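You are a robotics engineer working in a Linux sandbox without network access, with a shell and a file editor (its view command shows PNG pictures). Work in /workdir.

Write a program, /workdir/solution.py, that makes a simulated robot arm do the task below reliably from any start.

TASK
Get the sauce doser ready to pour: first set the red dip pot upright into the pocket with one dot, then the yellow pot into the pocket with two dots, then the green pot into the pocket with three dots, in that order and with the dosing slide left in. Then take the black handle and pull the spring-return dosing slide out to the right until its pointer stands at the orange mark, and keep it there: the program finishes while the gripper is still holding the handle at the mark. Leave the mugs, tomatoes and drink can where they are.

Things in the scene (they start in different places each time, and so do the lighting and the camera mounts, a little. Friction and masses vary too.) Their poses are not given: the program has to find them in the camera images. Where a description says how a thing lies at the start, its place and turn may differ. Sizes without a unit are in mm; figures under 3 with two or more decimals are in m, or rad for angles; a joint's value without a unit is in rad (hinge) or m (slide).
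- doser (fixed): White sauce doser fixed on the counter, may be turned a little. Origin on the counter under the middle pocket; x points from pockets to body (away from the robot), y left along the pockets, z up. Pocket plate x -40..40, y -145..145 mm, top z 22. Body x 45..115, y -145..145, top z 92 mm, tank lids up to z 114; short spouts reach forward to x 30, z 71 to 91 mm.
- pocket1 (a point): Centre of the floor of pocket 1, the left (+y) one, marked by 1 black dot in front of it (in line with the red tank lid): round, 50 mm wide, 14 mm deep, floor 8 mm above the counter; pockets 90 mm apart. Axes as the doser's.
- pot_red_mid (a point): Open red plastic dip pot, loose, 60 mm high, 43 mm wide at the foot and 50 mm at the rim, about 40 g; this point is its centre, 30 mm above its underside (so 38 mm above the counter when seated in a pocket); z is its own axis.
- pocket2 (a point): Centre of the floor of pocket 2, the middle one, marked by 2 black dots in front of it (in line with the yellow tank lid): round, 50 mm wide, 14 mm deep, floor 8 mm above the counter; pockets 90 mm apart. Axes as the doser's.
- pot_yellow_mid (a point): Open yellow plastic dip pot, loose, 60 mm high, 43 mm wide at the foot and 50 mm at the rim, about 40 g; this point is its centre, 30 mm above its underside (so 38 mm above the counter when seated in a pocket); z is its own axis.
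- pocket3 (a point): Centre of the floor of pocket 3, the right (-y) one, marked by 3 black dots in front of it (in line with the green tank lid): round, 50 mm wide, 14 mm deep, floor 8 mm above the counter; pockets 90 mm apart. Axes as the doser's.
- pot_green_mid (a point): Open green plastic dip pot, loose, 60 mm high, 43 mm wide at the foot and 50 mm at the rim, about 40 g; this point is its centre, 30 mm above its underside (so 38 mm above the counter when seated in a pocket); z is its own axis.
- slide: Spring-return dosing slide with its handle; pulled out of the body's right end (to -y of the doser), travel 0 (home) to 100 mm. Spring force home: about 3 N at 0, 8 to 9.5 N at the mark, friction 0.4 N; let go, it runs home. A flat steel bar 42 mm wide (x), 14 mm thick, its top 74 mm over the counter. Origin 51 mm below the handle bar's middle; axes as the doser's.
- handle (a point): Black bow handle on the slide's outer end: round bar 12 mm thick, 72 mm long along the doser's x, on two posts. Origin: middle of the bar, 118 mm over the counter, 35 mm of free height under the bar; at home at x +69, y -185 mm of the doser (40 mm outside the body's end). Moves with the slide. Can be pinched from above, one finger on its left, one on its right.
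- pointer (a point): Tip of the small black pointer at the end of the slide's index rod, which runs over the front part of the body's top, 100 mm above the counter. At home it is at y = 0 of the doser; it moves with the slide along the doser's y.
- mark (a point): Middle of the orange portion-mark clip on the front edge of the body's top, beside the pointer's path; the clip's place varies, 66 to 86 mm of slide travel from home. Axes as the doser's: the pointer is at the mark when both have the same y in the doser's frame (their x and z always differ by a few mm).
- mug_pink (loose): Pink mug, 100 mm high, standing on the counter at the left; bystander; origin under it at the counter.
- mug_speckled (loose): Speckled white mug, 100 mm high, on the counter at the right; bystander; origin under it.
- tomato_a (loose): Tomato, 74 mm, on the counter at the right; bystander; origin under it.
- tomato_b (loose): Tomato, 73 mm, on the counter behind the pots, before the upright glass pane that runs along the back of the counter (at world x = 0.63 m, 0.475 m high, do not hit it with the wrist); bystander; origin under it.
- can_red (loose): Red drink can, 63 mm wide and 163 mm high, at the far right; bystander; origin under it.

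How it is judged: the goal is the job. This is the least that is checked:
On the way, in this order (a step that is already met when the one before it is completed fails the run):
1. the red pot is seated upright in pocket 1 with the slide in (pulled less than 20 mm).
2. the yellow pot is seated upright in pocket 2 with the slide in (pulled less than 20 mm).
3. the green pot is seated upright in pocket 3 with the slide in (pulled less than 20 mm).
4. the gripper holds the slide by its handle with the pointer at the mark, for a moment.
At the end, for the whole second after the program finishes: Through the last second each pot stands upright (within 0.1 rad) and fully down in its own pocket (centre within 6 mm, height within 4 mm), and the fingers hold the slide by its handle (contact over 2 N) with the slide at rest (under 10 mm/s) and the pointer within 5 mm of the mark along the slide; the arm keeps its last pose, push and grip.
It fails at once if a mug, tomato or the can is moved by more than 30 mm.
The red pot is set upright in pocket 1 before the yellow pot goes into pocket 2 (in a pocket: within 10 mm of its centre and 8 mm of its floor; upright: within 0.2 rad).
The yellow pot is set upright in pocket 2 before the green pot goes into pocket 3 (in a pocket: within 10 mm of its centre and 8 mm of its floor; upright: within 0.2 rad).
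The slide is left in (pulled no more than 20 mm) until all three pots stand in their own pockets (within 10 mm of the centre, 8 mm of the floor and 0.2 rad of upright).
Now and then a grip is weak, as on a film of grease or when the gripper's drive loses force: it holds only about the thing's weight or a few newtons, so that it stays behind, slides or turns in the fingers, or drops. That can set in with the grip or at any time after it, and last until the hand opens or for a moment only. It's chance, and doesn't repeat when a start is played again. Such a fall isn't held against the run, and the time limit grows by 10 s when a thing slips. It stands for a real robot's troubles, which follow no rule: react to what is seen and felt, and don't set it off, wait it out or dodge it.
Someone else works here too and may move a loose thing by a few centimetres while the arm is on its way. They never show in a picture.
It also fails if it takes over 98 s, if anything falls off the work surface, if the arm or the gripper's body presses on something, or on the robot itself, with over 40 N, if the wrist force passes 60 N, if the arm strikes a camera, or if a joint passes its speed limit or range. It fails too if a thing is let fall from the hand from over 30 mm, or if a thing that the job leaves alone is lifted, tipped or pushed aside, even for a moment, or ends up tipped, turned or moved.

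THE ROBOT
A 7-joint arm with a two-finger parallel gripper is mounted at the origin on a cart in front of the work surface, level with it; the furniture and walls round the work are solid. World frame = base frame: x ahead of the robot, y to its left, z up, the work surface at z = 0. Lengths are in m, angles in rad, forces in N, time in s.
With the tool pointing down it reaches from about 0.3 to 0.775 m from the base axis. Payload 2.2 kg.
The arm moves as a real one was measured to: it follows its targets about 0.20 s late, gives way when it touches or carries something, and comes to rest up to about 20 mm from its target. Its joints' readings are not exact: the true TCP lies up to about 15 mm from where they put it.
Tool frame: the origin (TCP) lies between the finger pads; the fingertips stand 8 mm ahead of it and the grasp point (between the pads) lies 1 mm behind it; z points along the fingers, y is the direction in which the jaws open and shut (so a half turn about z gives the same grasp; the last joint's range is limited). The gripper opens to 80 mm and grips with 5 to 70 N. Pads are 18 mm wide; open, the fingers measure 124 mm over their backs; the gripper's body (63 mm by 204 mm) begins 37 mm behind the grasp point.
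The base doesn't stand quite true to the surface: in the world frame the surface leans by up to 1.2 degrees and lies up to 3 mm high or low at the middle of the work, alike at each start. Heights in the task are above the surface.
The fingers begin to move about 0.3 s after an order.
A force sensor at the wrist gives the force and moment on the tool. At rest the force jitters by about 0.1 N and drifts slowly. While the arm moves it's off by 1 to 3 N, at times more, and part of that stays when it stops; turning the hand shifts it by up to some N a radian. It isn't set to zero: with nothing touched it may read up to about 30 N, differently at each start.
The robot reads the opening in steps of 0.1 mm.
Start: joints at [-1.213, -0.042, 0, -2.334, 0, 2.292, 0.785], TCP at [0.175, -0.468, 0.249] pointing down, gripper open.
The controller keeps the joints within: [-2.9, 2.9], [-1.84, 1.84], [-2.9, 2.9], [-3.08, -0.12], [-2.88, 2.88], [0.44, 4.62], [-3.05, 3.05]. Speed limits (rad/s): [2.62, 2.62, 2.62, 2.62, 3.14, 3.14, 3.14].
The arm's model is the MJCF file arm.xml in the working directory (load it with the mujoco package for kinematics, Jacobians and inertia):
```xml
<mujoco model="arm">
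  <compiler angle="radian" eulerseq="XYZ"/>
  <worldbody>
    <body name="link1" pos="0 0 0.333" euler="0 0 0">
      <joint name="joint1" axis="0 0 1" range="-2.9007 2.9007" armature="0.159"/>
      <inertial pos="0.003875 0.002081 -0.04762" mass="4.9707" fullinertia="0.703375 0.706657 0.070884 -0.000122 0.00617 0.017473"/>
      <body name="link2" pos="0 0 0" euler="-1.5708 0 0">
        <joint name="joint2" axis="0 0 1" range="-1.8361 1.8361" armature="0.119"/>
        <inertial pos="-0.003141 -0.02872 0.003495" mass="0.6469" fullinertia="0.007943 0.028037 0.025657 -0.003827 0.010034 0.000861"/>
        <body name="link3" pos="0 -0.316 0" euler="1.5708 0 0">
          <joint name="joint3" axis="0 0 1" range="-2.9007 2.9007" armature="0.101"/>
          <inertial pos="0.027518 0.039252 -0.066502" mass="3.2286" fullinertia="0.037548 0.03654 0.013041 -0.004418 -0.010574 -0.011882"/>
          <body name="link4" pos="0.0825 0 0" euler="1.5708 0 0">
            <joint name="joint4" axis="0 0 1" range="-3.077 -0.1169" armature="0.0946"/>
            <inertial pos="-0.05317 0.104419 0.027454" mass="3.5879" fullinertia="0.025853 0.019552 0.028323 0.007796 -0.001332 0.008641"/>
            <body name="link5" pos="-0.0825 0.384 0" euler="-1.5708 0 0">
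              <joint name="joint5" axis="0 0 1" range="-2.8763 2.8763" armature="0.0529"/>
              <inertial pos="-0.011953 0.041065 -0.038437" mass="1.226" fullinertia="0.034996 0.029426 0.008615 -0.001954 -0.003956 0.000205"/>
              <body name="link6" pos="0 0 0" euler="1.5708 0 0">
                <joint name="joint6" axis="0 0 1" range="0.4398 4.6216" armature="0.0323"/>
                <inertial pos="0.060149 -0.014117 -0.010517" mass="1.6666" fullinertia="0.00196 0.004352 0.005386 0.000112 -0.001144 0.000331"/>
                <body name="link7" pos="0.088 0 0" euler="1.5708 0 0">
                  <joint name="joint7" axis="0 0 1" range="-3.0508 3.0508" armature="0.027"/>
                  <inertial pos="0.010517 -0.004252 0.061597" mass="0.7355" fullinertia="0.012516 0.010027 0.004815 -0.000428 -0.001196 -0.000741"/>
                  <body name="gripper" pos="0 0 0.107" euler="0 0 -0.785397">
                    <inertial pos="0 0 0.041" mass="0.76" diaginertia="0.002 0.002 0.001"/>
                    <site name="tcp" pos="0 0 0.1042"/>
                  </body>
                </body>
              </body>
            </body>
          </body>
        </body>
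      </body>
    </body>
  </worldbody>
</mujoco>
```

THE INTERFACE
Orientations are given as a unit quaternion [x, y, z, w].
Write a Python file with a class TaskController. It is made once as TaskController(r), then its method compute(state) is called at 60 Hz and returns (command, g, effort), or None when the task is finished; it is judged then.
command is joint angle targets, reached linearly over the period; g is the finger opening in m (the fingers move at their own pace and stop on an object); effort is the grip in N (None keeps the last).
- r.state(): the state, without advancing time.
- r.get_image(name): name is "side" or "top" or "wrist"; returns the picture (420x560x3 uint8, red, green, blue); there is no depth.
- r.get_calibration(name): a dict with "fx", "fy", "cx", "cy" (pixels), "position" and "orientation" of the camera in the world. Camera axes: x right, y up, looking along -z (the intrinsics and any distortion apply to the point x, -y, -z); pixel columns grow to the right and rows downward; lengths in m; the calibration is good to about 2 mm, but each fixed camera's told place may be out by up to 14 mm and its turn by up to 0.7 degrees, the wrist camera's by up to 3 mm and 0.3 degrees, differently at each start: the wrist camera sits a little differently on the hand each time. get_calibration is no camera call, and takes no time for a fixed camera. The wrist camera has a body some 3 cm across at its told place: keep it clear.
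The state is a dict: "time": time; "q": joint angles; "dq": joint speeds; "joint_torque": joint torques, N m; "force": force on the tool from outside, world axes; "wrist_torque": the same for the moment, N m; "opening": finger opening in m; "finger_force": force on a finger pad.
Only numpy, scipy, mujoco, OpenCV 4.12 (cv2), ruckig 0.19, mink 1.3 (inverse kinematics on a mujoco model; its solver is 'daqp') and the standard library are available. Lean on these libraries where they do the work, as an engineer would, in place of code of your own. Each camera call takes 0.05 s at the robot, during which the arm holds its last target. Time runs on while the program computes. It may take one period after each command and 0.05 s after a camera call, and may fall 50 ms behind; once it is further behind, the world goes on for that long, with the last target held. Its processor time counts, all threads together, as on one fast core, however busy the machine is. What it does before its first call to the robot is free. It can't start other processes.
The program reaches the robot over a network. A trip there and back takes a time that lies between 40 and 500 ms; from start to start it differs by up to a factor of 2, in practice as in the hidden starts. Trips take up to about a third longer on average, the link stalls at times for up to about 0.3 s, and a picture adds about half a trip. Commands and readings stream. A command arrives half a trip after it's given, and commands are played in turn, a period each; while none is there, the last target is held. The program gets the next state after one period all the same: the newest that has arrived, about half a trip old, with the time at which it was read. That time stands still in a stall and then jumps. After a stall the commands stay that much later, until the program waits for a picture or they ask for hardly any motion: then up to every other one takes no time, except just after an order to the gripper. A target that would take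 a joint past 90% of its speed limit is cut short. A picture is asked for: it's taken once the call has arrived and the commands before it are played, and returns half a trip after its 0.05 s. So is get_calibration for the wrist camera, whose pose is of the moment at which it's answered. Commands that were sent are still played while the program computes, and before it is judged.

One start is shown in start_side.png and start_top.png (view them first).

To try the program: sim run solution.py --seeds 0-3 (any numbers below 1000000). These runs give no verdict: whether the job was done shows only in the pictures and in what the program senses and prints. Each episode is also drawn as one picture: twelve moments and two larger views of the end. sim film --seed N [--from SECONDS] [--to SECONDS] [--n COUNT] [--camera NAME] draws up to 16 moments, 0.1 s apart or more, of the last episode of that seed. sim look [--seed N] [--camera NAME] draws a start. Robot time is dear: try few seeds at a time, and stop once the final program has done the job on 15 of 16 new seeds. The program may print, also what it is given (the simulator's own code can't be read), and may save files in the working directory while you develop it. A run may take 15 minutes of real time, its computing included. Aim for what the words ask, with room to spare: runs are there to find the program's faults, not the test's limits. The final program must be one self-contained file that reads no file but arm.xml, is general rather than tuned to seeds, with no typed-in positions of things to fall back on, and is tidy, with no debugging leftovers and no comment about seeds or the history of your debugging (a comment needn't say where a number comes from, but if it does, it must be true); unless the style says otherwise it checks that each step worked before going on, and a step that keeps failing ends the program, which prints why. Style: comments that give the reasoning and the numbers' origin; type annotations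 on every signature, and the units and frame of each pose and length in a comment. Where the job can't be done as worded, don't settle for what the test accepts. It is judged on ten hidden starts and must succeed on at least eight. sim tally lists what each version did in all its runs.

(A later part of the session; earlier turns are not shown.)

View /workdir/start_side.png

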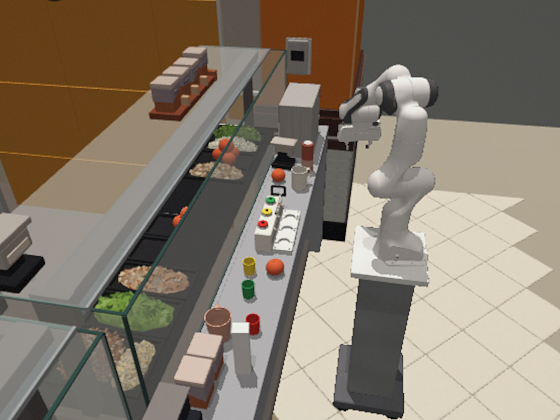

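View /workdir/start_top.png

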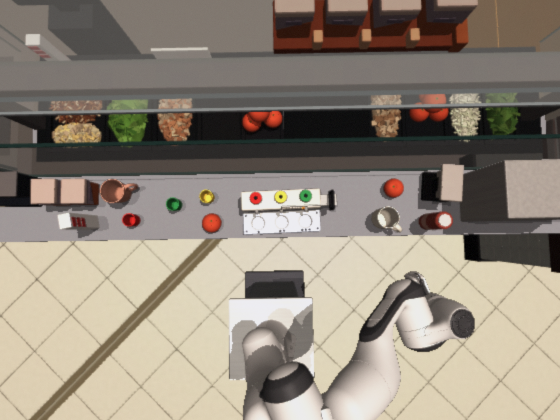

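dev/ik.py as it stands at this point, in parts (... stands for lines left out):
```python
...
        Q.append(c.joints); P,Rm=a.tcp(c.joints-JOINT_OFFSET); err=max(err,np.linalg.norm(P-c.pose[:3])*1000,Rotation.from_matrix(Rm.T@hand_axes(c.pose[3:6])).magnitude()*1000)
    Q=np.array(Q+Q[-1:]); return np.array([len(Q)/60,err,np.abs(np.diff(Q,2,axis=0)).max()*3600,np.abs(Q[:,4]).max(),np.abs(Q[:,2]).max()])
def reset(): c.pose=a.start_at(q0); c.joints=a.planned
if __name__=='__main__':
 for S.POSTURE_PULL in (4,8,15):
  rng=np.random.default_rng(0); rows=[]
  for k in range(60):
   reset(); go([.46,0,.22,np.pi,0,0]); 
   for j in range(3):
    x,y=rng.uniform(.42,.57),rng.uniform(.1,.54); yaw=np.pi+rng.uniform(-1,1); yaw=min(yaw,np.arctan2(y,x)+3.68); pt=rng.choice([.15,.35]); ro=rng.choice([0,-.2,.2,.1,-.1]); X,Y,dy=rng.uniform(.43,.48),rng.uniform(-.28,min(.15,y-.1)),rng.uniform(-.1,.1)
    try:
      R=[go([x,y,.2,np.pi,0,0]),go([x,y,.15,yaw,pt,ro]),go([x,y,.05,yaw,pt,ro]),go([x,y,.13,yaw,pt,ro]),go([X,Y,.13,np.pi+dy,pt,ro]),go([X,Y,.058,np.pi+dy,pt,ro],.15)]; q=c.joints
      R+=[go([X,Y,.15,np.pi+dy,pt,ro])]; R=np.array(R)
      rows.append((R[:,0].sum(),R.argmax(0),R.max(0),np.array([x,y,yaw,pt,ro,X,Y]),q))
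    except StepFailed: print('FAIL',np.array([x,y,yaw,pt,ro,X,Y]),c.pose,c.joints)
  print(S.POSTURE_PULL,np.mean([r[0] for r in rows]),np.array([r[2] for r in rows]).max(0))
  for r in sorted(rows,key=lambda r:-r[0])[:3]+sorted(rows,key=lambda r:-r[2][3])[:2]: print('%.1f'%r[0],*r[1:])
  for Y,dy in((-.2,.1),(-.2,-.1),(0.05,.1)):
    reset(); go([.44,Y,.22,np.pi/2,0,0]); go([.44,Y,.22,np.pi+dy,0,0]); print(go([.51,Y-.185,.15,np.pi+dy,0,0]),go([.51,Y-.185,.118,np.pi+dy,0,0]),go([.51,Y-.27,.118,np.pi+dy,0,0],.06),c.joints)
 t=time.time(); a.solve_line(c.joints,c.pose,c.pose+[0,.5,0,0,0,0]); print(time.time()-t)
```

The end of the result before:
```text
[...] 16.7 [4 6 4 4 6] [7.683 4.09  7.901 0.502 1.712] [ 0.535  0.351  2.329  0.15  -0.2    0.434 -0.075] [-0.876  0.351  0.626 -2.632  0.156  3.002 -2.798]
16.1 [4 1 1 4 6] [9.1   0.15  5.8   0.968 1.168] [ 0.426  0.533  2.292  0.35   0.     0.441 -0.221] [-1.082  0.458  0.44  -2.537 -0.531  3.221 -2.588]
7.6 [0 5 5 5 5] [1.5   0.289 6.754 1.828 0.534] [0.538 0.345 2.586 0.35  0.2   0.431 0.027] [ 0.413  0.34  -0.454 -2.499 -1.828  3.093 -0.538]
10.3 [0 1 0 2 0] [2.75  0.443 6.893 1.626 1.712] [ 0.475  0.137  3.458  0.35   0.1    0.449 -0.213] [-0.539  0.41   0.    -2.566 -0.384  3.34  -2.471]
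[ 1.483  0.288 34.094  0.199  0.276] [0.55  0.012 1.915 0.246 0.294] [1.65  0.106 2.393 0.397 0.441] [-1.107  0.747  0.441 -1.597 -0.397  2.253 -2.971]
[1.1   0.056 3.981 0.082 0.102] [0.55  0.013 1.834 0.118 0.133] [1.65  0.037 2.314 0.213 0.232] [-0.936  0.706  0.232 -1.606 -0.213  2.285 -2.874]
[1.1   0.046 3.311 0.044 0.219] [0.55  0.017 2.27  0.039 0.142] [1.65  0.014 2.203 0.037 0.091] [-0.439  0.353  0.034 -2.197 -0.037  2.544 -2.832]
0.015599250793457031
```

```bash
cd /workdir; sed -i 's/cost=\[0, 0, 1e-3, 0, 1e-3, 0, 2e-3\]/cost=[0, 0, 1e-3, 0, 1.5e-3, 0, 3e-3]/' solution.py; python - <<'E'
s=open('dev/ik.py').read(); s=s[:s.index("if __name__")]+'''if __name__=='__main__':
 for S.POSTURE_PULL in (15,30):
  rng=np.random.default_rng(0); rows=[]; rows2=[]
  for k in range(50):
   reset(); go([.46,0,.22,np.pi,0,0]); 
   for j in range(3):
    x,y=rng.uniform(.42,.57),rng.uniform(.1,.54); yaw=np.pi+rng.uniform(-1.6,1.2); yaw=min(yaw,np.arctan2(y,x)+3.6); pt,ro=rng.normal(0,.015,2); X,Y,dy=rng.uniform(.43,.48),rng.uniform(-.28,min(.15,y-.1)),rng.uniform(-.1,.1)
    try:
      if x>.52:
        p2,r2=rng.choice([0,.2,.35]),rng.choice([0,-.2,.2,.1,-.1]); yw=np.clip(yaw,2.3,4); x2,y2=x-rng.uniform(.03,.08),max(.12,y+rng.uniform(-.1,.1))
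        R=np.array([go([x,y,.2,np.pi,0,0]),go([x,y,.15,yw,p2,r2]),go([x,y,.05,yw,p2,r2]),go([x,y,.08,yw,p2,r2]),go([x2,y2,.08,yw,p2,r2]),go([x2,y2,.05,yw,p2,r2]),go([x2,y2,.15,yw,p2,r2]),go([x2,y2,.2,np.pi,0,0])]); rows2.append((R[:,0].sum(),R.argmax(0),R.max(0),np.array([x,y,yw,p2,r2,x2,y2]),c.joints))
      R=[go([x,y,.2,np.pi,0,0]),go([x,y,.15,yaw,0,0]),go([x,y,.05,yaw,0,0]),go([x,y,.13,yaw,0,0]),go([X,Y,.13,np.pi+dy,pt,ro]),go([X,Y,.058,np.pi+dy,pt,ro],.15)]; q=c.joints
      R+=[go([X,Y,.15,np.pi+dy,pt,ro])]; R=np.array(R)
      rows.append((R[:,0].sum(),R.argmax(0),R.max(0),np.array([x,y,yaw,pt,ro,X,Y]),q))
    except StepFailed: print('FAIL',np.array([x,y,yaw,p2,r2,X,Y]),c.pose,c.joints)
  for rr in (rows,rows2):
    print(S.POSTURE_PULL,np.mean([r[0] for r in rr]),np.array([r[2] for r in rr]).max(0))
    for r in sorted(rr,key=lambda r:-r[0])[:3]+sorted(rr,key=lambda r:-r[2][3])[:2]: print('%.1f'%r[0],*r[1:])
  for Y,dy in((-.2,.1),(-.2,-.1),(0.05,.1)):
    reset(); print(go([.44,Y,.22,np.pi/2,0,0]), go([.44,Y,.22,np.pi+dy,0,0])); print(go([.51,Y-.185,.15,np.pi+dy,0,0]),go([.51,Y-.185,.118,np.pi+dy,0,0]),go([.51,Y-.27,.118,np.pi+dy,0,0],.06),c.joints)
'''
open('dev/ik.py','w').write(s)
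E
python dev/ik.py
```

```text
15 6.9783333333333335 [3.317 0.137 6.517 0.364 0.993]
9.5 [0 4 1 1 1] [2.783 0.084 5.417 0.284 0.33 ] [ 0.513  0.538  4.199  0.014  0.001  0.455 -0.052] [-0.127  0.311  0.01  -2.526 -0.03   2.844 -2.502]
9.1 [4 6 1 6 6] [2.8   0.086 5.323 0.288 0.598] [ 0.483  0.523  2.826  0.015 -0.005  0.433 -0.268] [-0.873  0.418  0.283 -2.347 -0.286  2.74  -2.739]
9.1 [4 4 1 1 6] [2.667 0.106 5.368 0.313 0.466] [ 0.468  0.502  1.971 -0.001 -0.009  0.467 -0.258] [-0.798  0.466  0.268 -2.25  -0.276  2.677 -2.619]
6.0 [4 1 1 2 1] [1.183 0.044 6.042 0.364 0.489] [ 0.526  0.24   4.027  0.005 -0.002  0.466  0.004] [-0.033  0.328  0.035 -2.493 -0.051  2.817 -2.339]
6.8 [4 1 1 2 1] [2.    0.047 6.185 0.364 0.486] [ 0.523  0.256  4.056 -0.    -0.003  0.477 -0.269] [-0.823  0.495  0.287 -2.202 -0.308  2.655 -2.587]
15 7.143055555555556 [ 3.45   0.65  21.429  0.476  1.354]
8.7 [0 7 7 1 0] [3.45  0.104 5.268 0.28  0.455] [0.546 0.523 3.578 0.35  0.2   0.484 0.496] [ 0.947  0.594 -0.183 -1.57   0.123  2.143 -1.629]
8.5 [0 7 7 1 6] [3.417 0.101 4.429 0.168 0.418] [0.555 0.523 3.232 0.35  0.2   0.486 0.523] [ 0.858  0.658 -0.048 -1.453  0.036  2.1   -1.554]
8.3 [0 7 1 2 1] [2.35  0.411 5.386 0.261 0.63 ] [ 0.559  0.429  3.952  0.35  -0.2    0.483  0.442] [ 0.938  0.482 -0.225 -1.758  0.13   2.215 -1.697]
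7.8 [6 6 7 6 6] [1.417 0.276 7.32  0.476 0.897] [0.526 0.24  4.    0.35  0.1   0.467 0.163] [-0.063  0.05   0.399 -2.382 -0.034  2.417 -1.994]
7.8 [1 1 1 5 6] [1.617 0.585 5.507 0.467 1.144] [ 0.523  0.256  4.     0.35  -0.2    0.457  0.262] [ 0.196  0.137  0.326 -2.27  -0.066  2.388 -1.788]
[1.7   0.007 5.355 0.031 0.062] [1.433 0.    5.385 0.018 0.109]
[ 1.433  0.117 14.72   0.258  0.361] [0.55  0.022 2.169 0.329 0.396] [1.65  0.06  2.36  0.486 0.538] [-1.183  0.777  0.538 -1.59  -0.486  2.23  -2.923]
[1.7   0.007 5.355 0.031 0.062] [1.333 0.    5.393 0.018 0.095]
[1.1   0.093 4.352 0.156 0.213] [0.55  0.019 1.933 0.209 0.248] [1.65  0.051 2.34  0.344 0.382] [-1.059  0.733  0.382 -1.6   -0.344  2.264 -2.8  ]
[2.133 0.015 3.833 0.054 0.116] [1.417 0.001 5.382 0.088 0.382]
[1.15  0.098 4.458 0.088 0.405] [0.55  0.031 2.864 0.053 0.177] [1.667 0.031 2.821 0.106 0.145] [-0.552  0.356  0.145 -2.197 -0.106  2.542 -2.784]
30 7.006888888888889 [3.317 0.124 7.838 0.385 0.725]
9.6 [0 4 1 1 1] [2.783 0.064 5.997 0.207 0.242] [ 0.513  0.538  4.199  0.014  0.001  0.455 -0.052] [-0.171  0.312  0.048 -2.526 -0.069  2.843 -2.473]
9.4 [4 5 1 5 6] [3.083 0.102 5.316 0.385 0.725] [ 0.483  0.523  2.826  0.015 -0.005  0.433 -0.268] [-0.978  0.434  0.377 -2.341 -0.385  2.726 -2.669]
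9.2 [4 4 1 5 6] [2.717 0.088 5.371 0.301 0.506] [ 0.468  0.502  1.971 -0.001 -0.009  0.467 -0.258] [-0.825  0.47   0.293 -2.249 -0.301  2.674 -2.601]
9.4 [4 5 1 5 6] [3.083 0.102 5.316 0.385 0.725] [ 0.483  0.523  2.826  0.015 -0.005  0.433 -0.268] [-0.978  0.434  0.377 -2.341 -0.385  2.726 -2.669]
6.0 [4 5 1 5 6] [1.583 0.057 5.111 0.374 0.624] [ 0.475  0.135  3.369  0.001 -0.013  0.477 -0.24 ] [-0.874  0.486  0.373 -2.243 -0.374  2.661 -2.633]
30 7.203472222222222 [ 3.45   0.715 19.496  0.559  1.375]
8.7 [0 7 1 1 6] [3.45  0.099 5.285 0.245 0.442] [0.546 0.523 3.578 0.35  0.2   0.484 0.496] [ 0.925  0.592 -0.156 -1.571  0.105  2.144 -1.619]
8.5 [0 7 7 1 4] [3.417 0.102 4.434 0.166 0.417] [0.555 0.523 3.232 0.35  0.2   0.486 0.523] [ 0.847  0.657 -0.034 -1.453  0.026  2.1   -1.549]
8.5 [0 1 1 2 6] [2.35  0.411 6.085 0.247 0.605] [ 0.559  0.429  3.952  0.35  -0.2    0.483  0.442] [ 0.917  0.48  -0.2   -1.758  0.116  2.216 -1.688]
7.7 [1 1 1 2 6] [1.733 0.715 5.439 0.559 1.039] [ 0.559  0.129  3.827  0.35  -0.2    0.517  0.207] [ 0.253  0.21   0.131 -2.16  -0.043  2.357 -1.945]
8.1 [1 1 1 2 6] [1.717 0.642 5.534 0.511 1.146] [ 0.523  0.256  4.     0.35  -0.2    0.457  0.262] [ 0.335  0.132  0.187 -2.271 -0.038  2.389 -1.808]
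[1.683 0.007 5.362 0.03  0.04 ] [1.433 0.    5.386 0.017 0.083]
[1.283 0.135 6.378 0.38  0.526] [0.55  0.022 2.527 0.456 0.545] [1.65  0.054 2.338 0.58  0.638] [-1.258  0.815  0.638 -1.583 -0.58   2.2   -2.875]
[1.683 0.007 5.362 0.03  0.04 ] [1.333 0.    5.403 0.016 0.062]
[1.117 0.095 6.364 0.259 0.361] [0.55  0.018 1.959 0.316 0.38 ] [1.65  0.041 2.334 0.429 0.476] [-1.134  0.757  0.476 -1.594 -0.429  2.245 -2.754]
[2.133 0.015 3.816 0.037 0.062] [1.433 0.001 5.382 0.055 0.23 ]
[1.183 0.113 4.464 0.055 0.232] [0.55  0.035 2.949 0.074 0.106] [1.667 0.034 2.875 0.225 0.33 ] [-0.741  0.373  0.33  -2.193 -0.225  2.531 -2.702]
```

```bash
cd /workdir; python - <<'E'
s=open('solution.py').read()
s=s.replace("POSTURE_PULL = 15.0","POSTURE_PULL = 20.0")
s=s.replace('''A hand "pose" is [x, y, z, yaw, pitch, roll, swivel]: the TCP in the counter frame, ZYX Euler
angles away from pointing straight down, and the angle of joint 3, which places the elbow.''','''A hand "pose" is [x, y, z, yaw, pitch, roll]: the TCP in the counter frame, and ZYX Euler angles
away from pointing straight down. At a yaw of pi the camera is on the robot's side of the hand,
and a positive pitch leans the hand towards the camera.''')

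# ---- vision additions
a=s.index("def outline_near("); b=s.index("def disc_peaks(")
s=s[:a]+'''def fit_fallen(view: View, name: str, edge: Array, guess: Array) -> tuple[Thing, float]:
    """Fit a pot near `guess` (m) that may stand on the plate, lean, or lie on its side."""
    starts = [Thing(np.r_[guess[:2], POT_HALF + 0.015], UP)]
    starts += [Thing(np.r_[guess[:2], 0.025], axis) for axis in rings([(1.0, 0.0)], 8)]
    pot, _ = max((fit_free(view, name, edge, start) for start in starts), key=lambda fit: fit[1])
    return fit_free(view, name, edge, pot)


def outline_near(view: View, name: str, thing: Thing) -> Array:
    """Edge pixels of the thing's colour within about 15 mm of its expected silhouette."""
    reach = 0.015 * view.lens[0] / np.linalg.norm(thing.centre - view.position)
    edges = [view.sharpen(outline) for outline in view.outlines(WRIST_COLOUR[name], 150)]
    edge = np.vstack([np.zeros((0, 2)), *edges])
    return edge[np.abs(view.outside(thing.points(SHAPE[name]), edge)) < reach]


'''+s[b:]
s=s.replace("NORMALS = rings(","MIN_EDGE = 40  # pixels of outline that a fit needs\nNORMALS = rings(")

a=s.index("POT_OPENING = 0.066"); 
s=s[:a]+'''POT_OPENING = 0.066  # 8 mm of play on each side of a pot's rim, m
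# Boxes round the hand as pairs of opposite corners, tool frame, m: the body, the wrist above
# it, the camera, and each finger's tip and root at POT_OPENING. The body and the fingers'
# roots are as the task gives them; the rest is estimated with some to spare.
HAND_BOXES = np.array(
    [[(-0.0315, -0.102, -0.16), (0.0315, 0.102, -0.038)],
     [(-0.05, -0.05, -0.24), (0.05, 0.05, -0.1)],
     [(0.06, -0.044, -0.12), (0.1, -0.004, -0.065)]]
    + [[(-0.01, side * POT_OPENING / 2, top), (0.01, side * (POT_OPENING / 2 + thick), end)]
       for side in (-1, 1) for thick, top, end in [(0.013, -0.012, 0.008), (0.022, -0.038, 0.0 - 0.012)]])
HAND_CORNERS = np.vstack([grid(*box.T) for box in HAND_BOXES])
MIN_GAP = 0.005  # about twice the error of a wrist measurement plus that of the arm, m
OPEN_X = 0.48  # the hand can turn freely here, clear of the glass, m


def gap_to_furniture(poses: Array) -> Array:
    """For each hand pose, the gap (m) to the glass or the counter."""
    corners = poses[:, :3, None] + hand_axes(poses[:, 3:]) @ HAND_CORNERS.T
    return np.minimum(GLASS_X - corners[:, 0].max(axis=1), corners[:, 2].min(axis=1))


def gap_to_things(poses: Array, obstacles: Array) -> Array:
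    """For each hand pose, the gap (m, negative inside) to obstacle points (counter frame)."""
    local = ((obstacles[None] - poses[:, None, :3]) @ hand_axes(poses[:, 3:])).astype(np.float32)
    gap = np.ones(len(poses))
    for one, other in HAND_BOXES.astype(np.float32):
        x, y, z = np.moveaxis(np.abs(local - (one + other) / 2) - np.abs(one - other) / 2, 2, 0)
        away = np.sqrt(np.maximum(x, 0) ** 2 + np.maximum(y, 0) ** 2 + np.maximum(z, 0) ** 2)
        within = np.minimum(np.maximum(np.maximum(x, y), z), 0)
        gap = np.minimum(gap, (away + within).min(axis=1, initial=1.0))
    return gap


def room_for_hand(poses: Array, obstacles: Array) -> Array:
    """For hand poses close together, the gap (m) to everything when coming down from above."""
    tcp = poses[0, :3]
    near = obstacles[(np.linalg.norm(obstacles[:, :2] - tcp[:2], axis=1) < 0.17)
                     & (obstacles[:, 2] > tcp[2] - 0.04)]
    near = np.vstack([near, near[near[:, 2] > tcp[2] + 0.02] - 0.03 * UP])  # met on the way down
    return np.minimum(gap_to_furniture(poses), gap_to_things(poses, near))


def plan_grasp(pot: Thing, obstacles: Array) -> tuple[Array, float]:
    """The hand pose for gripping a pot across its width below the rim, and its gap (m).

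    The long gripper body passes lower than the mug and the doser, with the glass close behind,
    so the hand is turned until it clears them. Failing that it grips higher up, and failing
    that it leans. A fallen pot is gripped leaning towards its rim, so that leaning the other
    way will stand it up.
    """
    middle = np.arctan2(pot.centre[1], pot.centre[0]) + np.pi / 4  # yaw with joint 7 at zero
    if pot.tilt() < 0.25:
        yaws = np.radians(np.arange(70, 256, 5))
        choices = [(0.013, grid(yaws, [0], [0]), 2 * MIN_GAP), (0.008, grid(yaws, [0], [0]), MIN_GAP),
                   (0.008, grid(yaws, [0, 0.2, 0.35], [0, -0.1, 0.1, -0.2, 0.2]), 0.002)]
    else:
        heading = np.arctan2(pot.axis[1], pot.axis[0])
        # The camera keeps the hand from leaning more than about 0.8 rad its way.
        camera_first = [[heading + turn, pot.tilt() - rest, 0] for turn in (0, 2 * np.pi)
                        for rest in (1.0, 0.9, 0.75) if pot.tilt() > rest - 0.5]
        camera_last = [[heading + turn, rest - pot.tilt(), 0] for turn in (-np.pi, np.pi)
                       for rest in (0.8, 0.7, 0.5, min(pot.tilt(), 0.3))]
        choices = [(0.013, np.array(camera_first + camera_last), 0.002)]
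    for depth, angles, needed in choices:
        angles = angles[np.abs(angles[:, 0] - middle) < 2.85]
        point = pot.centre + pot.axis * (POT_HALF - depth)
        poses = np.c_[np.tile(point, (len(angles), 1)), angles]
        gaps = room_for_hand(poses, obstacles)
        # Beyond 15 mm more room buys nothing, and the plainest grasp wins.
        awkward = np.abs(angles - [np.pi, 0, 0]) @ [0.001, 0.006, 0.015]
        best = np.argmax(np.where(gaps >= needed, np.minimum(gaps, 0.015) - awkward, -1))
        if gaps[best] >= needed:
            return poses[best], float(gaps[best])
    raise StepFailed("there is no room for the hand to grip it")


def upright_pose(held: Thing, centre: Array, yaw: float) -> Array:
    """The hand pose at this yaw that has a held pot (tool frame) upright at `centre` (m)."""
    x, y, z = FLIP @ held.axis
    angles = np.array([yaw, -np.arcsin(x), np.arctan2(y, z)])
    return np.r_[centre - hand_axes(angles) @ held.centre, angles]


def plan_set_down(held: Thing, hand: Array, obstacles: Array) -> Array:
    """The hand pose that stands a held pot (tool frame) on the nearest open piece of counter."""
    spots = grid(np.arange(-0.04, 0.041, 0.02) + OPEN_X, np.arange(0.1, 0.51, 0.02), [POT_HALF])
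    apart = np.linalg.norm(spots[:, None, :2] - obstacles[None, :, :2], axis=2).min(axis=1)
    # Nearer the base than 0.52 m the arm is too close to singular to lean the hand.
    spots = spots[(apart > 0.05) & (np.linalg.norm(spots[:, :2], axis=1) > 0.52)]
    for spot in sorted(spots, key=lambda s: np.linalg.norm(s[:2] - hand[:2])):
        pose = upright_pose(held, spot, hand[3])
        if abs(pose[4]) > 0.45:  # lean towards the robot, where the wrist is off the counter
            pose = upright_pose(held, spot, np.arctan2(spot[1], spot[0]) + np.pi * (pose[4] > 0))
        regrip = np.c_[np.tile(spot + 0.02 * UP, (8, 1)), grid(np.linspace(1.6, 3.8, 8), [0], [0])]
        if min(room_for_hand(pose[None], obstacles)[0],
               room_for_hand(regrip, obstacles).max()) > 2 * MIN_GAP:
            return pose
    raise StepFailed("there is no open place to stand it")


def carry_height(start: Array, goal: Array, hang: float, obstacles: Array) -> float:
    """Lowest TCP height (m) at which the hand, and a pot whose foot hangs `hang` (m) under the
    TCP, pass everything between two poses. The lower it is, the less harm a slip does."""
    path = np.linspace(start, goal, 30)
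    beside = np.linalg.norm(obstacles[None, :, :2] - path[:, None, :2], axis=2).min(axis=0)
    path[:, 2] = obstacles[beside < 0.036, 2].max(initial=0.0) + 0.012 + hang
    while path[0, 2] < 0.15 and gap_to_things(path, obstacles[beside < 0.13]).min() < 0.01:
        path[:, 2] += 0.01
    return float(path[0, 2])


# -------------------------------------------------------------------------------- the job

ATTEMPTS = 4
FREE_HEIGHT = 0.15  # TCP height at which the empty hand passes the lids and the handle, m
LOOK_HEIGHT = 0.20  # TCP height from which the wrist camera sees a pot's neighbours too, m
FAST, SLOW = 0.4, 0.06  # TCP speeds in the open and near contact, m/s
TCP_ACCELERATION = 1.2  # m/s^2
POT_GRIP, HANDLE_GRIP = 25.0, 50.0  # N, far above a pot's 0.4 N and the spring's 9.5 N
HANDLE_THICKNESS = 0.012  # m
SPRING_HOME, SPRING_MARK = 3.0, 8.7  # the slide's spring force as the task gives it, N

'''+'''
class TaskController:
    """Runs the job as a generator that advances by one control period per compute() call."""

    def __init__(self, r: Any) -> None:
        self.arm = Arm()
        self.robot = r
        self.state: State = r.state()
        self.pose = self.arm.start_at(self.state["q"])  # commanded hand pose
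        self.joints = self.arm.planned  # true angles for that pose, rad
        self.push = np.zeros(3)  # force that the TCP is to exert, N, counter frame
        self.opening, self.effort = 0.08, POT_GRIP  # m, N
        self.doser = np.zeros(4)  # x, y, z (m), yaw (rad), counter frame
        self.things: dict[str, Thing] = {}
        self.mug_heading = -np.pi / 2  # rad; its handle is taken to face the pots until seen

        calibration = r.get_calibration("wrist")
        # The call's round trip plus the arm's own lag: how late a command's effect shows, s.
        self.delay = r.state()["time"] - self.state["time"] + 0.15
        self.wrist = WristCamera(calibration, r.state()["q"])
        self.job = self.run()

    def compute(self, state: State) -> tuple[Array, float, float] | None:
        """Joint targets (rad), finger opening (m) and grip (N), or None at the end."""
        self.state = state
        try:
            next(self.job)
        except StopIteration:
            return None
        except StepFailed as failure:
            self.report(f"stopping: {failure}")
            return None
        return self.arm.command(self.joints, self.push), self.opening, self.effort

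    def report(self, text: str) -> None:
        """Print a line of progress."""
        print(f"{self.state['time']:5.1f} s  {text}")

    def run(self) -> Step:
        """The whole job."""
        yield from self.map_scene()
        for name in POTS:
            yield from self.insist(f"seating the {name} pot", self.load_pot, name)
        travel = yield from self.insist("reading the mark", self.read_mark)
        yield from self.insist("pulling the slide", self.pull_slide, travel)

    def insist(self, what: str, step: Callable[..., Step], *arguments: Any) -> Step:
        """Run a step until its checks pass, at most ATTEMPTS times."""
        for _ in range(ATTEMPTS):
            try:
                return (yield from step(*arguments))
            except StepFailed as failure:
                self.report(f"{what}: {failure}")
        raise StepFailed(f"{what} failed {ATTEMPTS} times")

    # Motion and sensing.

    def tcp(self) -> tuple[Array, Array]:
        """Measured TCP position (m) and tool axes, counter frame."""
        return self.arm.tcp(self.state["q"])

    def wait(self, seconds: float) -> Step:
        """Hold still for this long on the robot's clock."""
        end = self.state["time"] + seconds
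        while self.state["time"] < end:
            yield

    def move(self, goal: Array, speed: float = FAST,
             stop: Callable[[], bool] | None = None) -> Step:
        """Move straight to a pose at `speed` (m/s), braking early if stop() comes true."""
        if np.abs(goal - self.pose).max() < 1e-4:
            return
        start, path = self.pose, self.arm.solve_line(self.joints, self.pose, goal)
        if path is None:
            raise StepFailed("the arm cannot reach there")
        # Progress is counted in the time that the way takes at full speed, of the TCP or of the
        # busiest joint; ruckig then shapes the start and the stop.
        distance = np.linalg.norm((goal - start)[:3])
        joint_times = (np.abs(np.diff(path, axis=0)) / JOINT_SPEED).max(axis=1)
        times = gaussian_filter1d(np.maximum(joint_times, distance / speed / len(joint_times)), 2)
        progress = np.r_[0, np.cumsum(times)]
        way = CubicSpline(progress, np.c_[np.linspace(start, goal, len(path)), path])
        ramp = max(distance / TCP_ACCELERATION, 0.35 * joint_times.sum()) / progress[-1]  # s
        request, result = ruckig.InputParameter(1), ruckig.OutputParameter(1)
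        request.current_position, request.target_position = [0.0], [progress[-1]]
        request.max_velocity, request.max_acceleration = [1.0], [1 / ramp]
        request.max_jerk = [7 / ramp]
        timer, working = ruckig.Ruckig(1, DT), True
        while working:
            if stop is not None and stop():
                request.control_interface = ruckig.ControlInterface.Velocity
            working = timer.update(request, result) == ruckig.Result.Working
            result.pass_to_input(request)
            self.pose, self.joints = np.split(way(min(result.new_position[0], progress[-1])), [6])
            yield

    def settle(self) -> Step:
        """Wait until the commands sent have played out and the arm is at rest."""
        yield from self.wait(self.delay)
        end = self.state["time"] + 1.0
        while np.abs(self.state["dq"]).max() > 0.01 and self.state["time"] < end:
            yield

    def at_height(self, z: float) -> Array:
        """The commanded pose with its height changed to z (m)."""
        return np.r_[self.pose[:2], z, self.pose[3:]]

    def travel(self, goal: Array) -> Step:
        """Take the hand to a pose, crossing the counter above everything on it."""
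        leaning = max(abs(self.pose[4]), abs(goal[4])) > 0.45  # the camera then hangs lower
        height = LOOK_HEIGHT if leaning else FREE_HEIGHT
        yield from self.move(self.at_height(max(self.pose[2], height)))
        above = np.r_[goal[:2], max(goal[2], height), goal[3:]]
        gaps = gap_to_furniture(np.linspace(self.pose, above, 20))
        if leaning or gaps.min() < min(gaps[0], gaps[-1], MIN_GAP):  # turn away from the glass
            for end in (self.pose, goal):
                yield from self.move(np.array([min(end[0], OPEN_X), end[1], height, end[3], 0, 0]))
        yield from self.move(above)
        yield from self.move(goal)

    def lower(self, goal: Array) -> Step:
        """Move slowly to a pose, feeling for contact; returns how far short it ends (m)."""
        free = self.state["force"]
        # The reading is off by up to 3 N while the arm moves.
        yield from self.move(goal, SLOW, lambda: np.linalg.norm(self.state["force"] - free) > 6)
        yield from self.settle()
        return float(np.linalg.norm(self.tcp()[0] - goal[:3]))

    def fingers(self, opening: float, effort: float) -> Step:
        """Order the fingers to an opening (m) with a grip (N); wait until they arrive or clamp."""
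        closing = opening < self.opening
        self.opening, self.effort = opening, effort
        end = self.state["time"] + self.delay + 1.5
        while abs(self.state["opening"] - opening) > 0.002 and self.state["time"] < end:
            if closing and self.state["finger_force"] > 0.8 * effort:
                return
            yield

    def look(self, doser_doubt: float = 0.0) -> Step:
        """Settle and return a wrist view; refit the doser first if its doubt (m) is given."""
        yield from self.settle()
        image = self.robot.get_image("wrist")
        self.state = self.robot.state()
        if doser_doubt:
            doser = self.wrist.locate_doser(image, self.tcp(), self.doser, doser_doubt)
            if doser is not None:
                self.doser = doser
            elif doser_doubt > 0.02:
                raise StepFailed("the plate's dots are not in the wrist picture")
        return self.wrist.view(image, self.tcp())

    def doser_pose(self, point: Any, yaw: float = np.pi) -> Array:
        """Hand pose pointing down at a doser-frame point (m). At a yaw of pi from the doser's
        the jaws lie along the pockets and the camera is on the robot's side."""
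        return np.r_[from_doser(self.doser, np.array(point)), self.doser[3] + yaw, 0, 0]

    # The map.

    def map_scene(self) -> Step:
        """Find everything from above, then fix the doser and the camera's mount from close by."""
        top = view_from(self.robot.get_calibration("top"), self.robot.get_image("top"))
        self.doser, self.things = survey(top)
        self.find_mug_handle(top, TOP_COLOUR["mug"])
        rough = self.doser
        # Two views a quarter turn apart tell the mount's error from the doser's position.
        for yaw in (np.pi / 2, np.pi):
            yield from self.insist("finding the doser", self.sight_doser, yaw)
        for thing in self.things.values():  # the top camera is as far off for these
            thing.centre[:2] += (self.doser - rough)[:2]

    def sight_doser(self, yaw: float) -> Step:
        """Look at the whole plate, with the hand at this yaw (rad) from the doser's."""
        yield from self.travel(self.doser_pose([0.0, 0.0, LOOK_HEIGHT + 0.02], yaw))
        yield from self.look(doser_doubt=0.045)  # the top camera may be 14 mm and 0.7 degrees out

    def find_mug_handle(self, view: View, colour: Colour) -> None:
        """Note which way the mug's handle sticks out, if the view shows it."""
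        heading = mug_handle_heading(view, colour, self.things["mug"])
        if heading is not None:
            self.mug_heading = heading

    def obstacles(self, skip: str) -> Array:
        """Points (m, counter frame) on everything but the named pot."""
        handle = Rotation.from_euler("z", self.mug_heading).apply(MUG_HANDLE)
        return np.vstack([from_doser(self.doser, DOSER_POINTS), handle + self.things["mug"].centre]
                         + [thing.points(SHAPE[name]) for name, thing in self.things.items()
                            if name != skip])

    def sight(self, view: View, name: str, reach: float, may_have_fallen: bool = False) -> bool:
        """Update a thing from a wrist view, if it shows within `reach` (m) of where it was."""
        known = self.things[name]
        lids = view.project(from_doser(self.doser, LIDS))  # they have the pots' colours
        fits = []
        for outline in view.outlines(WRIST_COLOUR[name], 400):
            guess = view.at_height(centroid(outline), known.centre[2])
            edge = view.sharpen(outline)
            if (np.linalg.norm(guess - known.centre) > reach or len(edge) < MIN_EDGE
                    or guess[0] > GLASS_X + 0.02
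                    or np.linalg.norm(lids - centroid(outline), axis=1).min() < 25):
                continue
            fits.append(fit_standing(view, name, edge, guess))
            if fits[-1][1] < 0.8:  # partly hidden, or not standing on the counter
                fits.append(fit_standing(view, name, edge, known.centre))
            if may_have_fallen and max(share for _, share in fits) < 0.8:
                fits.append(fit_free(view, name, edge, known))
                if fits[-1][1] < 0.8:
                    fits.append(fit_fallen(view, name, edge, guess))
        thing, share = max(fits, key=lambda fit: fit[1], default=(known, 0.0))
        if share < (0.55 if may_have_fallen else 0.3):
            return False
        self.things[name] = thing
        return True

    def find_pot(self, name: str) -> Step:
        """Look down on a pot and its neighbours, searching along the counter if it is lost."""
        x, y, _ = self.things[name].centre
        for along in (0.0, -0.2, 0.2):
            yield from self.travel(np.array([min(x + 0.02, OPEN_X + 0.03),
                                             np.clip(y + 0.02 + along, -0.3, 0.55),
                                             LOOK_HEIGHT, np.pi, 0, 0]))
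            view = yield from self.look()
            if self.sight(view, name, 0.5, may_have_fallen=True):
                break
        else:
            raise StepFailed("it is not to be seen")
        for other, thing in self.things.items():
            close = np.linalg.norm(thing.centre - self.things[name].centre) < 0.22
            if other != name and close and to_doser(self.doser, thing.centre)[1] > 0.145:
                if self.sight(view, other, 0.1) and other == "mug":
                    self.find_mug_handle(view, WRIST_COLOUR["mug"])
        return view

    # The pots.

    def load_pot(self, name: str) -> Step:
        """Bring a pot to its pocket, by way of an open place if the hand must lean to grip it."""
        for _ in range(ATTEMPTS):
            view = yield from self.find_pot(name)
            if self.is_seated(view, name):
                return
            held = yield from self.grip_pot(name)
            if (yield from self.deliver(name, held)):
                return
        raise StepFailed("it cannot be brought to where an upright hand can grip it")

    def grip_pot(self, name: str) -> Step:
        """Close the fingers on a pot; returns the pot in the tool frame."""
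        self.opening = POT_OPENING
        for _ in range(ATTEMPTS):
            planned = self.things[name]
            grasp, gap = plan_grasp(planned, self.obstacles(name))
            # Someone may move the pot meanwhile, so look again from just over it.
            yield from self.travel(grasp + (0.035 if planned.tilt() < 0.25 else 0.05) * RISE)
            view = yield from self.look()
            if not self.sight(view, name, 0.1, may_have_fallen=True):
                raise StepFailed("it is gone from under the hand")
            pot = self.things[name]
            shift = pot.centre - planned.centre
            if np.linalg.norm(shift) < 0.004 and pot.axis @ planned.axis > 0.99:
                break
        else:
            raise StepFailed("it keeps moving")
        if (yield from self.lower(grasp + np.r_[shift, 0, 0, 0])) > 0.005:
            raise StepFailed("the hand met something on the way down")
        position, axes = self.tcp()
        yield from self.fingers(0.0, POT_GRIP)
        if not (self.holding_pot() and self.gripping_firmly()):
            yield from self.fingers(POT_OPENING, POT_GRIP)
            raise StepFailed("the fingers have no firm hold on it")
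        self.report(f"{name} pot gripped with {gap * 1000:.0f} mm of room")
        return Thing(axes.T @ (pot.centre - position) * [1, 0, 1], axes.T @ pot.axis)

    def holding_pot(self) -> bool:
        """Whether the fingers stand about as far apart as a pot is wide (43 to 50 mm)."""
        return 0.040 < self.state["opening"] < 0.056

    def gripping_firmly(self) -> bool:
        """Whether the pads press with at least half of the force ordered."""
        return self.state["finger_force"] > 0.5 * self.effort

    def carry(self, name: str, goal: Array, speed: float = FAST) -> Step:
        """Move with a pot in the hand; if it drops, stop and note where to look for it."""
        for _ in self.move(goal, speed, lambda: not self.holding_pot()):
            if self.holding_pot():
                self.things[name] = standing(name, self.tcp()[0])
            yield
        if not self.holding_pot():
            raise StepFailed("it has slipped out of the fingers")

    def deliver(self, name: str, held: Thing) -> Step:
        """Put a held pot (tool frame) down; tells whether that was in its pocket."""
        if np.hypot(*held.axis[:2]) < 0.08:
            yield from self.seat_pot(name, held)
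            return True
        yield from self.stand_in_open(name, held)
        return False

    def see_held(self, name: str, expected: Thing) -> Step:
        """Measure the held pot, and the doser if it shows; pots are in the tool frame."""
        view = yield from self.look(doser_doubt=0.008)
        position, axes = self.tcp()
        guess = Thing(position + axes @ expected.centre, axes @ expected.axis)
        edge = outline_near(view, name, guess)
        if len(edge) < MIN_EDGE or not self.holding_pot():
            raise StepFailed("it has slipped out of the fingers")
        pot, share = fit_free(view, name, edge, guess)
        if share < 0.4:
            return expected
        return Thing(axes.T @ (pot.centre - position), axes.T @ pot.axis)

    def stand_in_open(self, name: str, held: Thing) -> Step:
        """Stand a held pot (tool frame) upright where the hand has room all round it."""
        obstacles = self.obstacles(name)
        goal = plan_set_down(held, self.pose, obstacles)
        if abs(goal[4]) > 0.45 or abs(self.pose[4]) > 0.45:
            yield from self.travel(goal + 0.025 * RISE)
        else:
            height = carry_height(self.pose, goal, goal[2], obstacles)
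            yield from self.carry(name, self.at_height(height))
            yield from self.carry(name, np.r_[goal[:2], height, goal[3:]])
            yield from self.carry(name, goal + 0.012 * RISE, 0.2)
        spot = standing(name, goal[:3] + hand_axes(goal[3:]) @ held.centre)
        self.things[name] = spot
        held = yield from self.see_held(name, held)
        yield from self.lower(upright_pose(held, spot.centre, goal[3]))
        yield from self.fingers(POT_OPENING, POT_GRIP)
        self.report(f"{name} pot stood in the open")

    def over_pocket(self, name: str, held: Thing, height: float, back: float = 0.0) -> Array:
        """Hand pose with the held pot (tool frame) upright, its foot `height` (m) over its
        pocket's floor and `back` (m) from it towards the robot."""
        centre = from_doser(self.doser, POCKET[name] + [-back, 0, POT_HALF + height])
        return upright_pose(held, centre, self.doser[3] + np.pi)

    def seat_pot(self, name: str, held: Thing) -> Step:
        """Carry a held pot (tool frame) into its pocket, let go and check how it stands."""
        approach = self.over_pocket(name, held, 0.0, back=0.01)  # well clear of the spouts
        height = carry_height(self.pose, approach, held.centre[2] + POT_HALF, self.obstacles(name))
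        yield from self.carry(name, self.at_height(height))
        yield from self.carry(name, np.r_[approach[:2], height, approach[3:]])
        yield from self.carry(name, self.over_pocket(name, held, 0.024), 0.2)  # 10 mm over the plate
        # The foot has 3.5 mm of play in the pocket, so pot and plate are measured in one picture.
        held = yield from self.see_held(name, held)
        if np.hypot(*held.axis[:2]) > 0.12:
            yield from self.stand_in_open(name, held)
            raise StepFailed("it has turned in the fingers")
        yield from self.carry(name, self.over_pocket(name, held, 0.019), SLOW)
        short = yield from self.lower(self.over_pocket(name, held, -0.001))
        yield from self.fingers(POT_OPENING, POT_GRIP)
        self.things[name] = self.seated(name)
        if short > 0.008:
            raise StepFailed("it does not go down into its pocket")
        yield from self.move(self.at_height(FREE_HEIGHT))
        view = yield from self.look()
        if not self.is_seated(view, name):
            raise StepFailed("it does not stand in its pocket")

    def seated(self, name: str) -> Thing:
        """The pot as it should stand in its pocket."""
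        return Thing(from_doser(self.doser, POCKET[name] + POT_HALF * UP), UP)

    def is_seated(self, view: View, name: str) -> bool:
        """Whether the view shows the pot upright on its pocket's floor.

        A pot that has missed stands 14 mm higher or leans by more than 0.25 rad on the edge.
        """
        seated = self.seated(name)
        edge = outline_near(view, name, seated)
        mouth = from_doser(self.doser, rings([(0.027, PLATE_TOP)]) + POCKET[name] * [1, 1, 0])
        edge = edge[view.outside(mouth, edge) > 0]  # the plate hides the foot
        if len(edge) < MIN_EDGE:
            return False
        pot, share = fit_free(view, name, edge, seated)
        miss = pot.centre - seated.centre
        self.report(f"{name} pot: {np.hypot(*miss[:2]) * 1000:.1f} mm off centre, "
                    f"{miss[2] * 1000:+.1f} mm high, tilted {pot.tilt():.2f} rad")
        return share > 0.3 and np.hypot(*miss[:2]) < 0.006 and abs(miss[2]) < 0.007 and pot.tilt() < 0.12

    # The slide.

    def read_mark(self) -> Step:
        """Check all three pots, and return the slide's travel to the mark (m)."""
        # Straight in front of the clip (the camera is 24 mm right of the TCP), its height
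        # hardly affects where along the slide it appears.
        yield from self.travel(self.doser_pose([0.02, 0.024 - np.mean(MARK_TRAVEL), 0.21]))
        view = yield from self.look(doser_doubt=0.008)
        for name in POTS:
            if not self.is_seated(view, name):
                yield from self.load_pot(name)
        for outline in view.outlines(WRIST_COLOUR["mark"], 60):
            x, y, _ = to_doser(self.doser, view.at_height(centroid(outline), 0.088))
            if abs(x - 0.045) < 0.015 and MARK_TRAVEL[0] - 0.004 < -y < MARK_TRAVEL[1] + 0.004:
                self.report(f"mark at {-y * 1000:.1f} mm of travel")
                return float(-y)
        raise StepFailed("the orange clip is not to be seen")

    def holding_handle(self) -> bool:
        """Whether the fingers are firmly shut on the handle's bar."""
        return abs(self.state["opening"] - HANDLE_THICKNESS) < 0.002 and self.gripping_firmly()

    def slide_to(self, position: float, travel: float,
                 stop: Callable[[], bool] | None = None) -> Step:
        """Command the held slide to `position`, leaning against its spring; the mark is at
        `travel` (both m from home)."""
        for _ in self.move(self.doser_pose(HANDLE_HOME - [0, position, 0]), SLOW, stop):
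            out = (HANDLE_HOME - to_doser(self.doser, self.pose[:3]))[1]
            spring = np.interp(out, [0, 0.005, travel], [0, SPRING_HOME, SPRING_MARK])
            self.push = Rotation.from_euler("z", self.doser[3]).apply([0, -spring, 0])
            yield

    def pull_slide(self, travel: float) -> Step:
        """Pinch the handle, pull it out by `travel` (m) and check that it rests there."""
        self.opening = 0.04
        yield from self.travel(self.doser_pose(HANDLE_HOME + 0.032 * UP))
        yield from self.look(doser_doubt=0.008)
        if (yield from self.lower(self.doser_pose(HANDLE_HOME))) > 0.005:
            raise StepFailed("the hand met something on the way down")
        yield from self.fingers(0.0, HANDLE_GRIP)
        unloaded = self.state["force"]
        target = travel
        for _ in range(6):
            yield from self.slide_to(target, travel, lambda: not self.holding_handle())
            yield from self.look(doser_doubt=0.008)
            if not self.holding_handle():
                break
            # The pointer is out of the camera's sight here, but it moves with the bar, which
            # the fingers hold centred on the TCP.
            miss = travel - (HANDLE_HOME - to_doser(self.doser, self.tcp()[0]))[1]
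            load = (self.state["force"] - unloaded)[1]
            self.report(f"slide {miss * 1000:+.1f} mm short of the mark, pulling {load:.1f} N")
            if abs(miss) < 0.001 and load > SPRING_HOME:
                return
            target += miss
        problem = "it does not rest at the mark" if self.holding_handle() else "the grip gave way"
        yield from self.slide_to(0.0, travel)  # lead it home, so that it does not snap back
        yield from self.fingers(0.04, HANDLE_GRIP)
        raise StepFailed(problem)
'''
s=s.replace("0.0 - 0.012","-0.012")
s=s.replace('''    def __init__(self, calibration: dict[str, Any], told_tcp: tuple[Array, Array]) -> None:
        position, axes = told_tcp
''','''    def __init__(self, calibration: dict[str, Any], q: Array) -> None:
        # The robot tells the camera's pose from its uncorrected joint readings q (rad).
        model = mujoco.MjModel.from_xml_path("arm.xml")
        data = mujoco.MjData(model)
        data.qpos[:] = q
        mujoco.mj_kinematics(model, data)
        position, axes = data.site_xpos[0], data.site_xmat[0].reshape(3, 3)
''')
s=s.replace("from scipy.optimize","from scipy.ndimage import gaussian_filter1d\nfrom scipy.optimize")
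open('solution.py','w').write(s)
E
sed -i 's/for S.POSTURE_PULL in (15,30)/for S.POSTURE_PULL in (20,)/' dev/ik.py; python dev/ik.py
cat > dev/seat.py <<'E'
from show import *
class F(TaskController):
    def __init__(s): pass
for i in sys.argv[1:]:
    D=load(i); c=F()
    for k,e in enumerate(D['ims']):
        c.state=e['st']; c.doser=e['doser']; v=view(e)
        if abs(e['pose'][2]-.15)<.002 or abs(e['pose'][2]-.21)<.002:
            print(k,[c.is_seated(v,n) for n in POTS])
        elif k>1 and e['pose'][2]>.19:
            for n in SHAPE:
                t=Thing(*e['things'][n]); ed=outline_near(v,n,t)
                if len(ed)>40: f,sh=fit_standing(v,n,ed,t.centre); print('    ',k,n,f.centre,((f.centre-t.centre)*1000).round(1),round(sh,2))
        if k>16: break
E
python dev/seat.py 7225 2189
```

```text
20 6.772222222222222 [2.533 0.017 7.018 0.346 0.859]
8.6 [4 4 1 1 6] [2.433 0.002 5.448 0.281 0.481] [ 0.468  0.502  1.971 -0.001 -0.009  0.467 -0.258] [-0.804  0.467  0.274 -2.25  -0.281  2.677 -2.615]
8.6 [4 5 1 6 6] [2.533 0.005 5.354 0.327 0.659] [ 0.483  0.523  2.826  0.015 -0.005  0.433 -0.268] [-0.916  0.424  0.321 -2.345 -0.327  2.735 -2.71 ]
8.5 [4 4 1 5 6] [2.217 0.002 5.432 0.28  0.524] [ 0.495  0.427  2.038  0.002 -0.019  0.466 -0.242] [-0.809  0.454  0.298 -2.28  -0.28   2.689 -2.62 ]
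6.6 [4 1 1 2 6] [1.85  0.004 6.019 0.346 0.472] [ 0.523  0.256  4.056 -0.    -0.003  0.477 -0.269] [-0.837  0.497  0.299 -2.202 -0.321  2.653 -2.578]
6.4 [4 2 1 5 6] [1.583 0.003 5.675 0.346 0.609] [ 0.508  0.145  3.879  0.008 -0.029  0.458 -0.271] [-0.956  0.483  0.383 -2.251 -0.346  2.668 -2.604]
20 6.818402777777778 [ 2.467  0.126 28.943  0.511  1.363]
7.8 [0 7 7 0 0] [2.283 0.002 6.006 0.235 0.502] [0.538 0.452 2.444 0.2   0.    0.488 0.352] [ 0.412  0.333  0.224 -1.987 -0.098  2.299 -1.666]
7.8 [0 1 7 2 1] [2.15  0.029 7.284 0.25  0.61 ] [ 0.559  0.429  3.952  0.35  -0.2    0.483  0.442] [ 0.933  0.481 -0.218 -1.758  0.127  2.215 -1.695]
7.6 [0 7 7 7 1] [1.95  0.008 5.905 0.229 0.568] [0.545 0.446 2.3   0.35  0.1   0.503 0.357] [ 0.383  0.377  0.25  -1.923 -0.121  2.276 -1.66 ]
6.9 [1 1 1 3 6] [1.267 0.077 6.17  0.511 1.039] [ 0.559  0.129  3.827  0.35  -0.2    0.517  0.207] [ 0.184  0.212  0.202 -2.16  -0.064  2.357 -1.93 ]
7.2 [1 1 7 5 6] [1.283 0.048 6.223 0.484 1.145] [ 0.523  0.256  4.     0.35  -0.2    0.457  0.262] [ 0.248  0.135  0.275 -2.27  -0.055  2.389 -1.796]
[1.6   0.    5.395 0.03  0.053] [1.433 0.    5.385 0.018 0.096]
[ 1.067  0.127 34.303  0.3    0.419] [0.55  0.001 2.444 0.378 0.454] [1.65  0.    2.365 0.532 0.587] [-1.22   0.795  0.587 -1.587 -0.532  2.216 -2.9  ]
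[1.6   0.    5.395 0.03  0.053] [1.333 0.    5.393 0.017 0.079]
[1.067 0.002 6.222 0.199 0.276] [0.55  0.001 1.963 0.257 0.307] [1.65  0.    2.349 0.387 0.43 ] [-1.098  0.745  0.43  -1.597 -0.387  2.255 -2.776]
[1.983 0.    3.804 0.047 0.091] [1.417 0.    5.392 0.073 0.315]
[1.067 0.001 4.988 0.073 0.326] [0.55  0.001 2.873 0.019 0.089] [1.667 0.    2.914 0.161 0.232] [-0.641  0.363  0.232 -2.195 -0.161  2.538 -2.746]
     2 red [0.569 0.334 0.03 ] [-4.9 -2.7  0. ] 0.97
     2 yellow [0.473 0.284 0.03 ] [-2.9 -2.7  0. ] 0.92
     2 green [0.474 0.106 0.03 ] [-1.5 -4.9  0. ] 0.26
     2 tomato [0.56  0.161 0.033] [1.5 1.4 0. ] 0.54
     2 mug [0.55  0.559 0.05 ] [ -3.9 -12.    0. ] 0.15
 19.4 s  red pot: 2.8 mm off centre, -3.7 mm high, tilted 0.08 rad
6 [True, False, False]
     7 yellow [0.473 0.283 0.03 ] [-0.5 -0.6  0. ] 0.96
     7 green [0.474 0.108 0.03 ] [-2.1 -2.9  0. ] 0.93
     7 tomato [0.56  0.161 0.033] [-0.2  0.2  0. ] 0.54
     7 mug [0.545 0.562 0.05 ] [-8.7 -9.5  0. ] 0.13
 33.6 s  red pot: 1.6 mm off centre, -2.6 mm high, tilted 0.00 rad
 33.6 s  yellow pot: 2.0 mm off centre, -3.7 mm high, tilted 0.05 rad
11 [True, True, False]
     12 red [ 0.478 -0.115  0.03 ] [  3.1 -10.3  -8.1] 0.3
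     12 green [0.473 0.107 0.03 ] [-0.6 -0.4  0. ] 0.96
     12 tomato [0.559 0.161 0.033] [-0.4  0.1  0. ] 0.53
 46.7 s  yellow pot: 1.6 mm off centre, -2.4 mm high, tilted 0.03 rad
 46.7 s  green pot: 2.9 mm off centre, -4.2 mm high, tilted 0.08 rad
16 [False, True, True]
 47.9 s  red pot: 3.0 mm off centre, -4.9 mm high, tilted 0.02 rad
 47.9 s  yellow pot: 2.0 mm off centre, -5.1 mm high, tilted 0.05 rad
 47.9 s  green pot: 0.9 mm off centre, -5.8 mm high, tilted 0.03 rad
17 [True, True, True]
     2 red [0.498 0.259 0.03 ] [ 2.4 -0.3  0. ] 0.95
     2 green [0.522 0.41  0.03 ] [1.1 1.7 0. ] 0.92
     2 tomato [0.436 0.349 0.033] [2.5 4.8 0. ] 0.49
 18.3 s  red pot: 2.1 mm off centre, -2.7 mm high, tilted 0.04 rad
6 [True, False, False]
     7 yellow [0.451 0.513 0.03 ] [-0.6  0.5  0. ] 0.96
     7 green [0.523 0.41  0.03 ] [0.8 0.3 0. ] 0.96
     7 tomato [0.437 0.351 0.033] [0.3 1.2 0. ] 0.67
     7 mug [0.544 0.574 0.05 ] [ -0.9 -13.5   0. ] 0.25
 32.6 s  red pot: 2.0 mm off centre, -2.4 mm high, tilted 0.00 rad
 32.6 s  yellow pot: 1.6 mm off centre, -3.3 mm high, tilted 0.02 rad
11 [True, True, False]
     12 green [0.522 0.41  0.03 ] [-0.7  0.1  0. ] 0.95
     12 tomato [0.436 0.349 0.033] [-0.9 -1.2  0. ] 0.56
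     12 mug [0.546 0.58  0.05 ] [1.2 7.1 0. ] 0.19
 47.0 s  yellow pot: 1.0 mm off centre, -1.9 mm high, tilted 0.02 rad
 47.0 s  green pot: 4.5 mm off centre, -4.2 mm high, tilted 0.06 rad
16 [False, True, True]
 48.1 s  red pot: 2.8 mm off centre, -3.7 mm high, tilted 0.01 rad
 48.1 s  yellow pot: 0.6 mm off centre, -3.8 mm high, tilted 0.02 rad
 48.1 s  green pot: 4.2 mm off centre, -6.9 mm high, tilted 0.05 rad
17 [True, True, True]
```

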